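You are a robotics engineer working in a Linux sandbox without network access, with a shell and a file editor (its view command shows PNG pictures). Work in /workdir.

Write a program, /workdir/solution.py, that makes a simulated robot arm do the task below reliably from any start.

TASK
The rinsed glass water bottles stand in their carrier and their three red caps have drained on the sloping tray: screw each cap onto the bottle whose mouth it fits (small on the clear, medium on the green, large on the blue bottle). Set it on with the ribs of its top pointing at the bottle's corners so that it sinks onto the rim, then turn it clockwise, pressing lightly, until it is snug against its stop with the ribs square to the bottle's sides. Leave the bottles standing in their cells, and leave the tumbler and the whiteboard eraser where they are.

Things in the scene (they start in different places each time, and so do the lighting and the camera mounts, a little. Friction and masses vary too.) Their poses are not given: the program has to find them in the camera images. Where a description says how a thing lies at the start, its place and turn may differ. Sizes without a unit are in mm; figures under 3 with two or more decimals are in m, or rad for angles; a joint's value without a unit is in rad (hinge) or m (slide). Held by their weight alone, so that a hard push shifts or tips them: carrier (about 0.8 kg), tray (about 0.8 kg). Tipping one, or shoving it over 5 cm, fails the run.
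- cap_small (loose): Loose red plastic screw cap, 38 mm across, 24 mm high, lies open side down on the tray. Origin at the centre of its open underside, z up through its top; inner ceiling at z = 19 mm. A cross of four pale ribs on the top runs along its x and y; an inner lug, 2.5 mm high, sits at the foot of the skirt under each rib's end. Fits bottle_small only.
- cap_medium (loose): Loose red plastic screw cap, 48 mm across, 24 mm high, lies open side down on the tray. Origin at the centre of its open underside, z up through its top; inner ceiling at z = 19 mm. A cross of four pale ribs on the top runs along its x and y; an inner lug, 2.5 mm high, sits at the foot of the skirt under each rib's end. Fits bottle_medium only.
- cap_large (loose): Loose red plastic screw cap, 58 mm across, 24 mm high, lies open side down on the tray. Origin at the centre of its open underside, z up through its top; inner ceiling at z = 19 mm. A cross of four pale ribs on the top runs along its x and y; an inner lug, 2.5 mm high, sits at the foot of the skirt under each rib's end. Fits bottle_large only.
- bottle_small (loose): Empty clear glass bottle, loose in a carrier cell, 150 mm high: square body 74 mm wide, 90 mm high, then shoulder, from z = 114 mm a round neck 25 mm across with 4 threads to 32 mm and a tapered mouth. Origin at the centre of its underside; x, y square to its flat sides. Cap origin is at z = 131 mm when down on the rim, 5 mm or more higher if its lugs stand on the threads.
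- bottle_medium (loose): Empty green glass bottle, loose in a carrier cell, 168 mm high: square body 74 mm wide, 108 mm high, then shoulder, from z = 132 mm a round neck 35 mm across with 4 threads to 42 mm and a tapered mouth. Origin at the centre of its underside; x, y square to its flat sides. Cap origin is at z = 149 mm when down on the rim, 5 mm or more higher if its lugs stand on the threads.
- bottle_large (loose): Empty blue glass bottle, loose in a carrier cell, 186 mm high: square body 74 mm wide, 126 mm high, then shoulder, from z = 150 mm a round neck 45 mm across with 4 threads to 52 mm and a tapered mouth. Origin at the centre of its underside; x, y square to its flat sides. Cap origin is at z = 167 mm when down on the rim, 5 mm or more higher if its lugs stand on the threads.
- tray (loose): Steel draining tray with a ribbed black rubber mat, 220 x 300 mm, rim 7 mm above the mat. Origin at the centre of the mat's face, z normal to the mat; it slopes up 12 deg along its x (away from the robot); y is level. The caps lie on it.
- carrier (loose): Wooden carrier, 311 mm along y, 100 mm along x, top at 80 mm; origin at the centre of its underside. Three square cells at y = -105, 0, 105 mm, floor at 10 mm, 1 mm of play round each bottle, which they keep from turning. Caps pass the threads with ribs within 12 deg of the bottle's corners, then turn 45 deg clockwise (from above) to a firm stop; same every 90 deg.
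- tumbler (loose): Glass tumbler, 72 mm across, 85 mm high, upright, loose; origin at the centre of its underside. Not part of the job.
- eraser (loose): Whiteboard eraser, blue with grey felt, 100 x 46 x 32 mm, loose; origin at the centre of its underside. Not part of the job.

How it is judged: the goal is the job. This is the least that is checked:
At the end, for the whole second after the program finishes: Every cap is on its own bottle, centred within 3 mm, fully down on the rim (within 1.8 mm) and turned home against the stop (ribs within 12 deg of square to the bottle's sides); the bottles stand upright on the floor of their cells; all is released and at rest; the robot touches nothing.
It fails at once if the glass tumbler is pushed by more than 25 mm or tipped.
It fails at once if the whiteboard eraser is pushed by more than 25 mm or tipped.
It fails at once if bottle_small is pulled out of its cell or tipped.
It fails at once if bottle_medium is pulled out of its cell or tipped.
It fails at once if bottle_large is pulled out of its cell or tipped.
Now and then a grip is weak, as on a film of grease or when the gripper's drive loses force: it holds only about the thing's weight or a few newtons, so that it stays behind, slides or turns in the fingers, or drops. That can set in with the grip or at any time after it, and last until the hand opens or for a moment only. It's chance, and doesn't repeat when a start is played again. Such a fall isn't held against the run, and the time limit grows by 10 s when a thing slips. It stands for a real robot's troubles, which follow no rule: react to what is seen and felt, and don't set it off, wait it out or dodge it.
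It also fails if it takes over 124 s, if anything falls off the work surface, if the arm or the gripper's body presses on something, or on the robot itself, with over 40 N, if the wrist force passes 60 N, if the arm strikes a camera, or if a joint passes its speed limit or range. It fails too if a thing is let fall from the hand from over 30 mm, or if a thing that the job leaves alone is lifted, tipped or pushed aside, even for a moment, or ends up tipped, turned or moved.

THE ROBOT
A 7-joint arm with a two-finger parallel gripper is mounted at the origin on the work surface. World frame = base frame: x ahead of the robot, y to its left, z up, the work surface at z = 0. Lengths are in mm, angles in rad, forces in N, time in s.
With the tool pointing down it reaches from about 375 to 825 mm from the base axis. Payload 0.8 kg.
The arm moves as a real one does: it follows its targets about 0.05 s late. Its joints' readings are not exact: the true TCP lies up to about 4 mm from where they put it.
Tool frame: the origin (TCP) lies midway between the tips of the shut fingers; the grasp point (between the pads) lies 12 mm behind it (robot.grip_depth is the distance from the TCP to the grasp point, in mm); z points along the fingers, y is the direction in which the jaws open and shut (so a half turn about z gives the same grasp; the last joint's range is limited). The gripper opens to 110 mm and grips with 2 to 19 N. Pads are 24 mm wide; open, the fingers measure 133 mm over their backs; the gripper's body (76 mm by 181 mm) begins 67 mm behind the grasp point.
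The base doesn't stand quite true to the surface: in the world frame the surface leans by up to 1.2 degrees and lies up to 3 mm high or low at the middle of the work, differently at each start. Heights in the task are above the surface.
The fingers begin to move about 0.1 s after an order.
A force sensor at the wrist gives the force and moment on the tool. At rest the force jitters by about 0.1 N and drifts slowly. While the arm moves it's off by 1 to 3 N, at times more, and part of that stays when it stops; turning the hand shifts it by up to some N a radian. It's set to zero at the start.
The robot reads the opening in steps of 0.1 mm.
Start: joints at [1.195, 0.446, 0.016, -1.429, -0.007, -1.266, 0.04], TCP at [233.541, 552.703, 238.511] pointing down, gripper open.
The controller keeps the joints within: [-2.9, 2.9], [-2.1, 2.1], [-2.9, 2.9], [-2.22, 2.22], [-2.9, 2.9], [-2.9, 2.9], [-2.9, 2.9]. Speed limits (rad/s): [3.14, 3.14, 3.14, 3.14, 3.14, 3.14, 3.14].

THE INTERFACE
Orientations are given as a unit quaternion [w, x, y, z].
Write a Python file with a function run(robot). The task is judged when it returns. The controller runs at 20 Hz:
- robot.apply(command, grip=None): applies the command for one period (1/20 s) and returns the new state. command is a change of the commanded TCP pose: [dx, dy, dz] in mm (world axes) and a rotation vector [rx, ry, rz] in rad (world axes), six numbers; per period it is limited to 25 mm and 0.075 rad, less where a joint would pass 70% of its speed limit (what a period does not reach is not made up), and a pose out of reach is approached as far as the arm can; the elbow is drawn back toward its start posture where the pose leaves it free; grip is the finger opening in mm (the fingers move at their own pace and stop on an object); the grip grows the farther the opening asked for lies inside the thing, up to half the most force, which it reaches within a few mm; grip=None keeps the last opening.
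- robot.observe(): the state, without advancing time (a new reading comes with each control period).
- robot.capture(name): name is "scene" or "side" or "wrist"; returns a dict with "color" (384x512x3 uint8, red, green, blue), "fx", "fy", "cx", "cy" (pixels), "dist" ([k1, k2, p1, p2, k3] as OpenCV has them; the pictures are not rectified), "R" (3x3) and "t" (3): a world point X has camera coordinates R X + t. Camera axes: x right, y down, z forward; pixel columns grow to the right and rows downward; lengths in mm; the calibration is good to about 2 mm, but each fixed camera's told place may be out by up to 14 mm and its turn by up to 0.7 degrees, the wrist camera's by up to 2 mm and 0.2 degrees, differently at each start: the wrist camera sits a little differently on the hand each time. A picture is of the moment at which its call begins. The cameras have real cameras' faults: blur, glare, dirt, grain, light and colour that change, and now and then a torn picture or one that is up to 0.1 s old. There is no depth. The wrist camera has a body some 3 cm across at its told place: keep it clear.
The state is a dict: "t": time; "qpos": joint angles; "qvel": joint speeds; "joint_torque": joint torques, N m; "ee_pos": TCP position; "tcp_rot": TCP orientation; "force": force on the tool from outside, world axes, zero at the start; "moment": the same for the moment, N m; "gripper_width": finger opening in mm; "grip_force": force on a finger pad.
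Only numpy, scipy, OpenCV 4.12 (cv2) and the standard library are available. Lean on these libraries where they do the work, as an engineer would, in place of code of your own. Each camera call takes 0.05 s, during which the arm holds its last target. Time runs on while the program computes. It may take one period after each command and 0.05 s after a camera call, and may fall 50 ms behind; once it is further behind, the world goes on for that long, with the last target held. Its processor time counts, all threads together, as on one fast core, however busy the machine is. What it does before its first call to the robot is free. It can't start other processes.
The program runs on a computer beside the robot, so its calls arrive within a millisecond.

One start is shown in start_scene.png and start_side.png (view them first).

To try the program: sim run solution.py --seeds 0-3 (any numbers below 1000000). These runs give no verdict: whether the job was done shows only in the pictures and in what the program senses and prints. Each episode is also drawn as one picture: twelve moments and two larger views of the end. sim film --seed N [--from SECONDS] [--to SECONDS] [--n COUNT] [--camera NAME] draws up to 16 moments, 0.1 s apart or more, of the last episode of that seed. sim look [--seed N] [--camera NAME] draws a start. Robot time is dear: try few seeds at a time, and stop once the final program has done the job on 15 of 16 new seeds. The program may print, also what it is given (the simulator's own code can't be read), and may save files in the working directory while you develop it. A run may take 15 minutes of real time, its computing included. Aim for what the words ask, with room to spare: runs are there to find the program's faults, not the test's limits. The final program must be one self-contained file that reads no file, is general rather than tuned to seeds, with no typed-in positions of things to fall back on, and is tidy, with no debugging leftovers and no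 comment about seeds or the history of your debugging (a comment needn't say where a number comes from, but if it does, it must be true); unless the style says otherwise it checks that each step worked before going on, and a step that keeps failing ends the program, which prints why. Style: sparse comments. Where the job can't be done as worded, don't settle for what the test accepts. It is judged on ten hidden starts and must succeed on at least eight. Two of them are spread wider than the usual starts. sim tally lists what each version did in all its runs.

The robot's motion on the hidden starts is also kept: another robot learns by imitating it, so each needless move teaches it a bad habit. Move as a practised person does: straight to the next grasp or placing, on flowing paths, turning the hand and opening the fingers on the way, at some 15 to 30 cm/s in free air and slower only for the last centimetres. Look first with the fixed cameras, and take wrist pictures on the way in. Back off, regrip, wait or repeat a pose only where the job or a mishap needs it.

View /workdir/start_scene.png

View /workdir/start_side.png

```bash
cd /workdir; ls -la; sim --help; nproc; python3 -c "import cv2,scipy,numpy,sys;print(cv2.__version__,scipy.__version__,numpy.__version__,sys.version)"
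```

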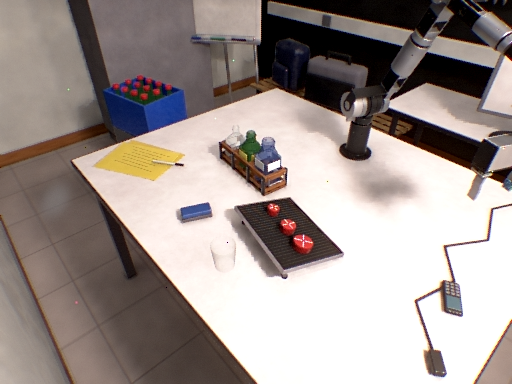

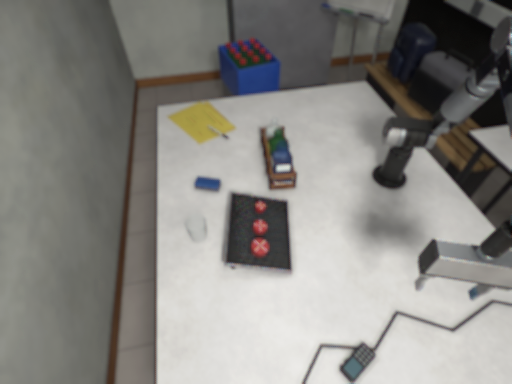

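```text
total 440
drwxr-xr-x  3 agent agent   4096 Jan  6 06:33 .
drwxr-xr-x 23 root  root    4096 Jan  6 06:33 ..
drwxr-xr-x  2 agent agent   4096 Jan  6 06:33 pics
-rw-r--r--  1 agent agent 246692 Jan  1  1970 start_scene.png
-rw-r--r--  1 agent agent 188407 Jan  1  1970 start_side.png
usage: sim [-h] {run,look,film,tally} ...

positional arguments:
  {run,look,film,tally}

options:
  -h, --help            show this help message and exit
4
4.12.0 1.16.1 2.3.5 3.13.15 (main, Aug  5 2026, 12:25:43) [GCC 15.3.0]
```

```bash
cd /workdir; for c in run look film tally; do sim $c --help; done; ls pics; sim tally
```

```bash
cd /workdir; for s in 1 2 3 4 5 6; do sim look --seed $s; done; sim look --seed 1 --camera wrist; ls pics
```

```text
usage: sim run [-h] [--seeds SEEDS] [--film] program

positional arguments:
  program

options:
  -h, --help     show this help message and exit
  --seeds SEEDS
  --film
usage: sim look [-h] [--seed SEED] [--camera CAMERA]

options:
  -h, --help       show this help message and exit
  --seed SEED
  --camera CAMERA
usage: sim film [-h] [--seed SEED] [--from START] [--to STOP] [--n N]
                [--camera CAMERA]

options:
  -h, --help       show this help message and exit
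  --seed SEED
  --from START
  --to STOP
  --n N
  --camera CAMERA
usage: sim tally [-h] [program]

positional arguments:
  program

options:
  -h, --help  show this help message and exit
no runs yet
```

```text
picture: /workdir/pics/look_1.png
picture: /workdir/pics/look_2.png
picture: /workdir/pics/look_3.png
picture: /workdir/pics/look_4.png
picture: /workdir/pics/look_5.png
picture: /workdir/pics/look_6.png
picture: /workdir/pics/look_7.png
look_1.png
look_2.png
look_3.png
look_4.png
look_5.png
look_6.png
look_7.png
```

```bash
cd /workdir; python3 -c "
import cv2,numpy as np
im=[cv2.imread(f'pics/look_{i}.png') for i in range(1,8)]
print([i.shape for i in im])
cv2.imwrite('m.png',np.vstack([np.hstack(im[0:3]),np.hstack(im[3:6])]))"
```

View /workdir/m.png

View /workdir/pics/look_7.png

```text
[(384, 512, 3), (384, 512, 3), (384, 512, 3), (384, 512, 3), (384, 512, 3), (384, 512, 3), (384, 512, 3)]
```

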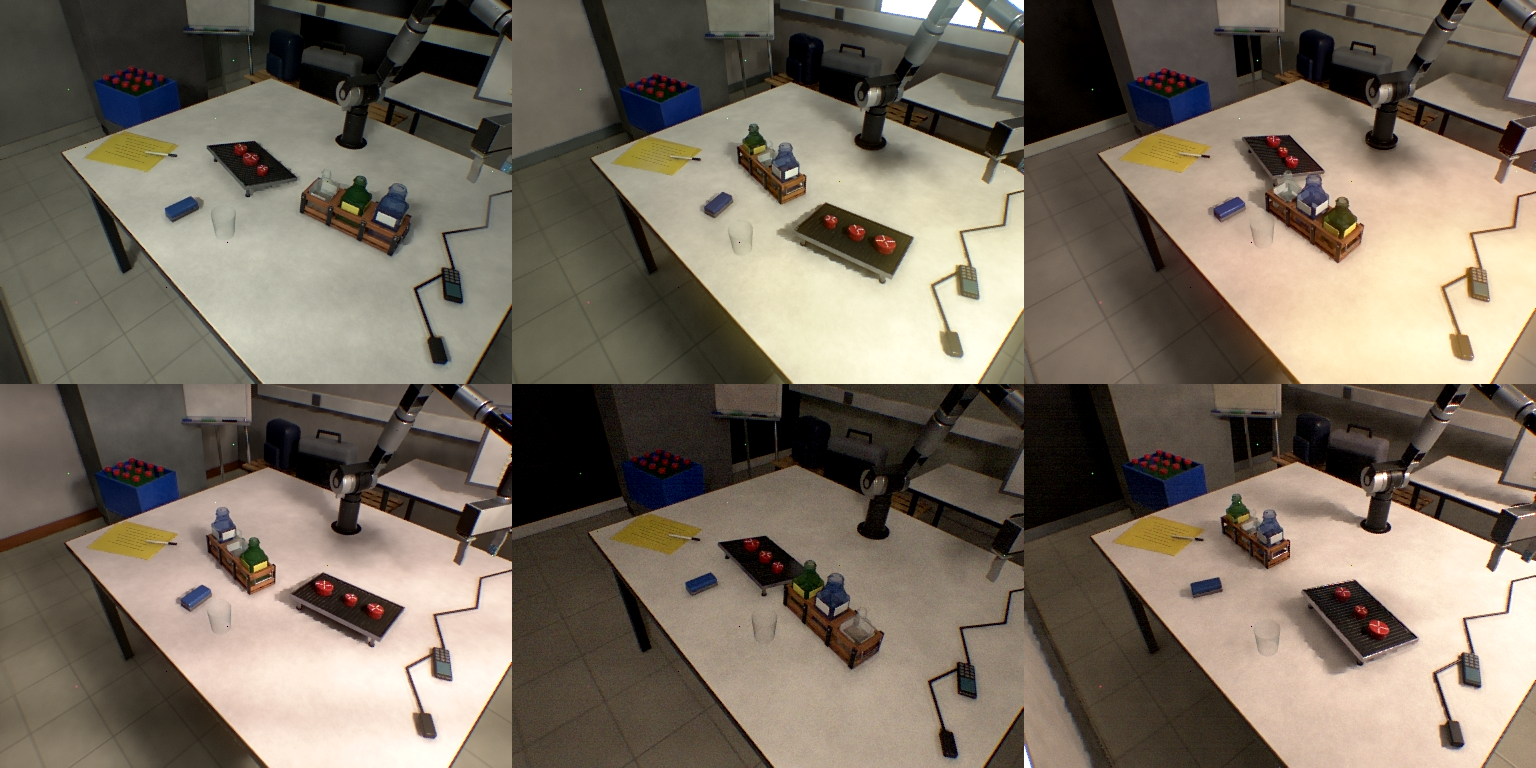

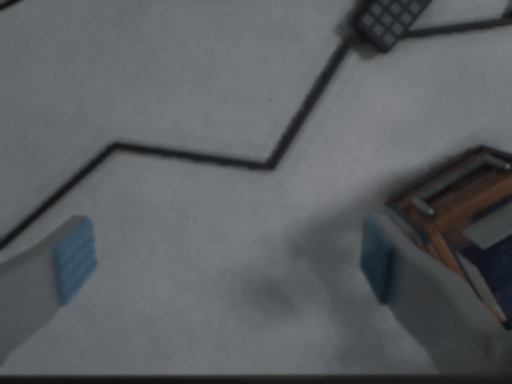

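```bash
cd /workdir; mkdir -p d; cat > p0.py <<'E'
import numpy as np,pickle,os,glob
def run(robot):
    s=robot.observe()
    out={'s':s}
    for n in ['scene','side','wrist']:
        out[n]=[robot.capture(n) for _ in range(2)]
    k=len(glob.glob('/workdir/d/p0_*'))
    np.set_printoptions(precision=3,suppress=True)
    print(k,s,robot.grip_depth,[a for a in dir(robot) if a[0]!='_'])
    for n in ['scene','side','wrist']:
        c=out[n][0];print(n,{a:b for a,b in c.items() if a!='color'},-np.array(c['R']).T@c['t'])
    pickle.dump(out,open('/workdir/d/p0_%d_%d.pkl'%(k,os.getpid()),'wb'))
E
time sim run p0.py --seeds 1-2; ls d
```

```text
seed 1: ran (1.6 s)
  peaks (forces smoothed over 0.04 s; joint_speed as a share of its limit): {'wrist_N': 0.07, 'joint_speed': 0.0}
  printed:
    1 {'t': 0.0, 'qpos': array([ 1.195,  0.447,  0.016, -1.43 , -0.007, -1.266,  0.04 ]), 'qvel': array([-0.002, -0.   ,  0.003,  0.002,  0.001,  0.001,  0.001]), 'joint_torque': array([ -0.289, -20.909,  -0.66 ,   6.946,  -0.342,   0.   ,   0.008]), 'ee_pos': array([233.309, 552.402, 237.762]), 'tcp_rot': array([ 0.   ,  0.833,  0.553, -0.001]), 'force': array([0., 0., 0.]), 'moment': array([ 0.004, -0.01 ,  0.003]), 'grip_force': 0.0, 'gripper_width': 109.89} 11.5 ['PlanningError', 'apply', 'capture', 'grip_depth', 'observe']
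    scene {'fx': 345.69066666666663, 'fy': 345.25333333333333, 'cx': 259.22266666666667, 'cy': 191.72933333333333, 'dist': array([-0.056,  0.064,  0.001,  0.001, -0.021]), 'R': array([[-0.736,  0.677,  0.019],
           [ 0.414,  0.472, -0.778],
           [-0.536, -0.565, -0.627]]), 't': array([ 397.697, -225.175, 1475.322])} [1176.512  670.48   742.776]
    side {'fx': 304.08000000000004, 'fy': 304.08000000000004, 'cx': 255.58, 'cy': 193.74, 'dist': array([0., 0., 0., 0., 0.]), 'R': array([[-0.975,  0.22 ,  0.004],
           [ 0.162,  0.729, -0.665],
           [-0.15 , -0.648, -0.747]]), 't': array([ 554.345,  -71.742, 1286.287])} [744.735 763.469 910.749]
    wrist {'fx': 395.35200000000003, 'fy': 395.35200000000003, 'cx': 253.036, 'cy': 173.66, 'dist': array([0., 0., 0., 0., 0.]), 'R': array([[ 0.921, -0.389, -0.001],
           [-0.377, -0.891,  0.253],
           [-0.1  , -0.233, -0.967]]), 't': array([ -8.466, 547.181, 545.524])} [268.12  611.253 389.303]
seed 2: ran (1.6 s)
  peaks (forces smoothed over 0.04 s; joint_speed as a share of its limit): {'wrist_N': 0.1, 'joint_speed': 0.0}
  printed:
    0 {'t': 0.0, 'qpos': array([ 1.195,  0.447,  0.016, -1.43 , -0.007, -1.266,  0.04 ]), 'qvel': array([ 0.002,  0.001,  0.001, -0.002,  0.001, -0.   ,  0.   ]), 'joint_torque': array([ -0.007, -21.375,  -0.595,   8.876,  -0.326,  -0.033,  -0.001]), 'ee_pos': array([233.332, 552.405, 237.76 ]), 'tcp_rot': array([ 0.   ,  0.833,  0.553, -0.001]), 'force': array([0., 0., 0.]), 'moment': array([ 0.001,  0.006, -0.003]), 'grip_force': 0.0, 'gripper_width': 109.89} 11.5 ['PlanningError', 'apply', 'capture', 'grip_depth', 'observe']
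    scene {'fx': 345.69066666666663, 'fy': 345.25333333333333, 'cx': 259.22266666666667, 'cy': 191.72933333333333, 'dist': array([-0.056,  0.064,  0.001,  0.001, -0.021]), 'R': array([[-0.744,  0.668, -0.009],
           [ 0.435,  0.475, -0.765],
           [-0.507, -0.573, -0.644]]), 't': array([ 418.267, -234.251, 1497.255])} [1171.863  690.477  788.398]
    side {'fx': 304.08000000000004, 'fy': 304.08000000000004, 'cx': 255.58, 'cy': 193.74, 'dist': array([0., 0., 0., 0., 0.]), 'R': array([[-0.986,  0.165, -0.003],
           [ 0.128,  0.755, -0.643],
           [-0.104, -0.635, -0.766]]), 't': array([ 592.422,  -55.233, 1282.546])} [724.794 758.247 947.983]
    wrist {'fx': 395.35200000000003, 'fy': 395.35200000000003, 'cx': 253.036, 'cy': 173.66, 'dist': array([0., 0., 0., 0., 0.]), 'R': array([[ 0.921, -0.389, -0.001],
           [-0.377, -0.891,  0.253],
           [-0.1  , -0.233, -0.967]]), 't': array([ -8.474, 547.197, 545.515])} [268.143 611.252 389.3  ]
2 run
p0_0_1301.pkl
p0_1_1300.pkl

real	0m7.588s
user	0m0.032s
sys	0m0.012s
```

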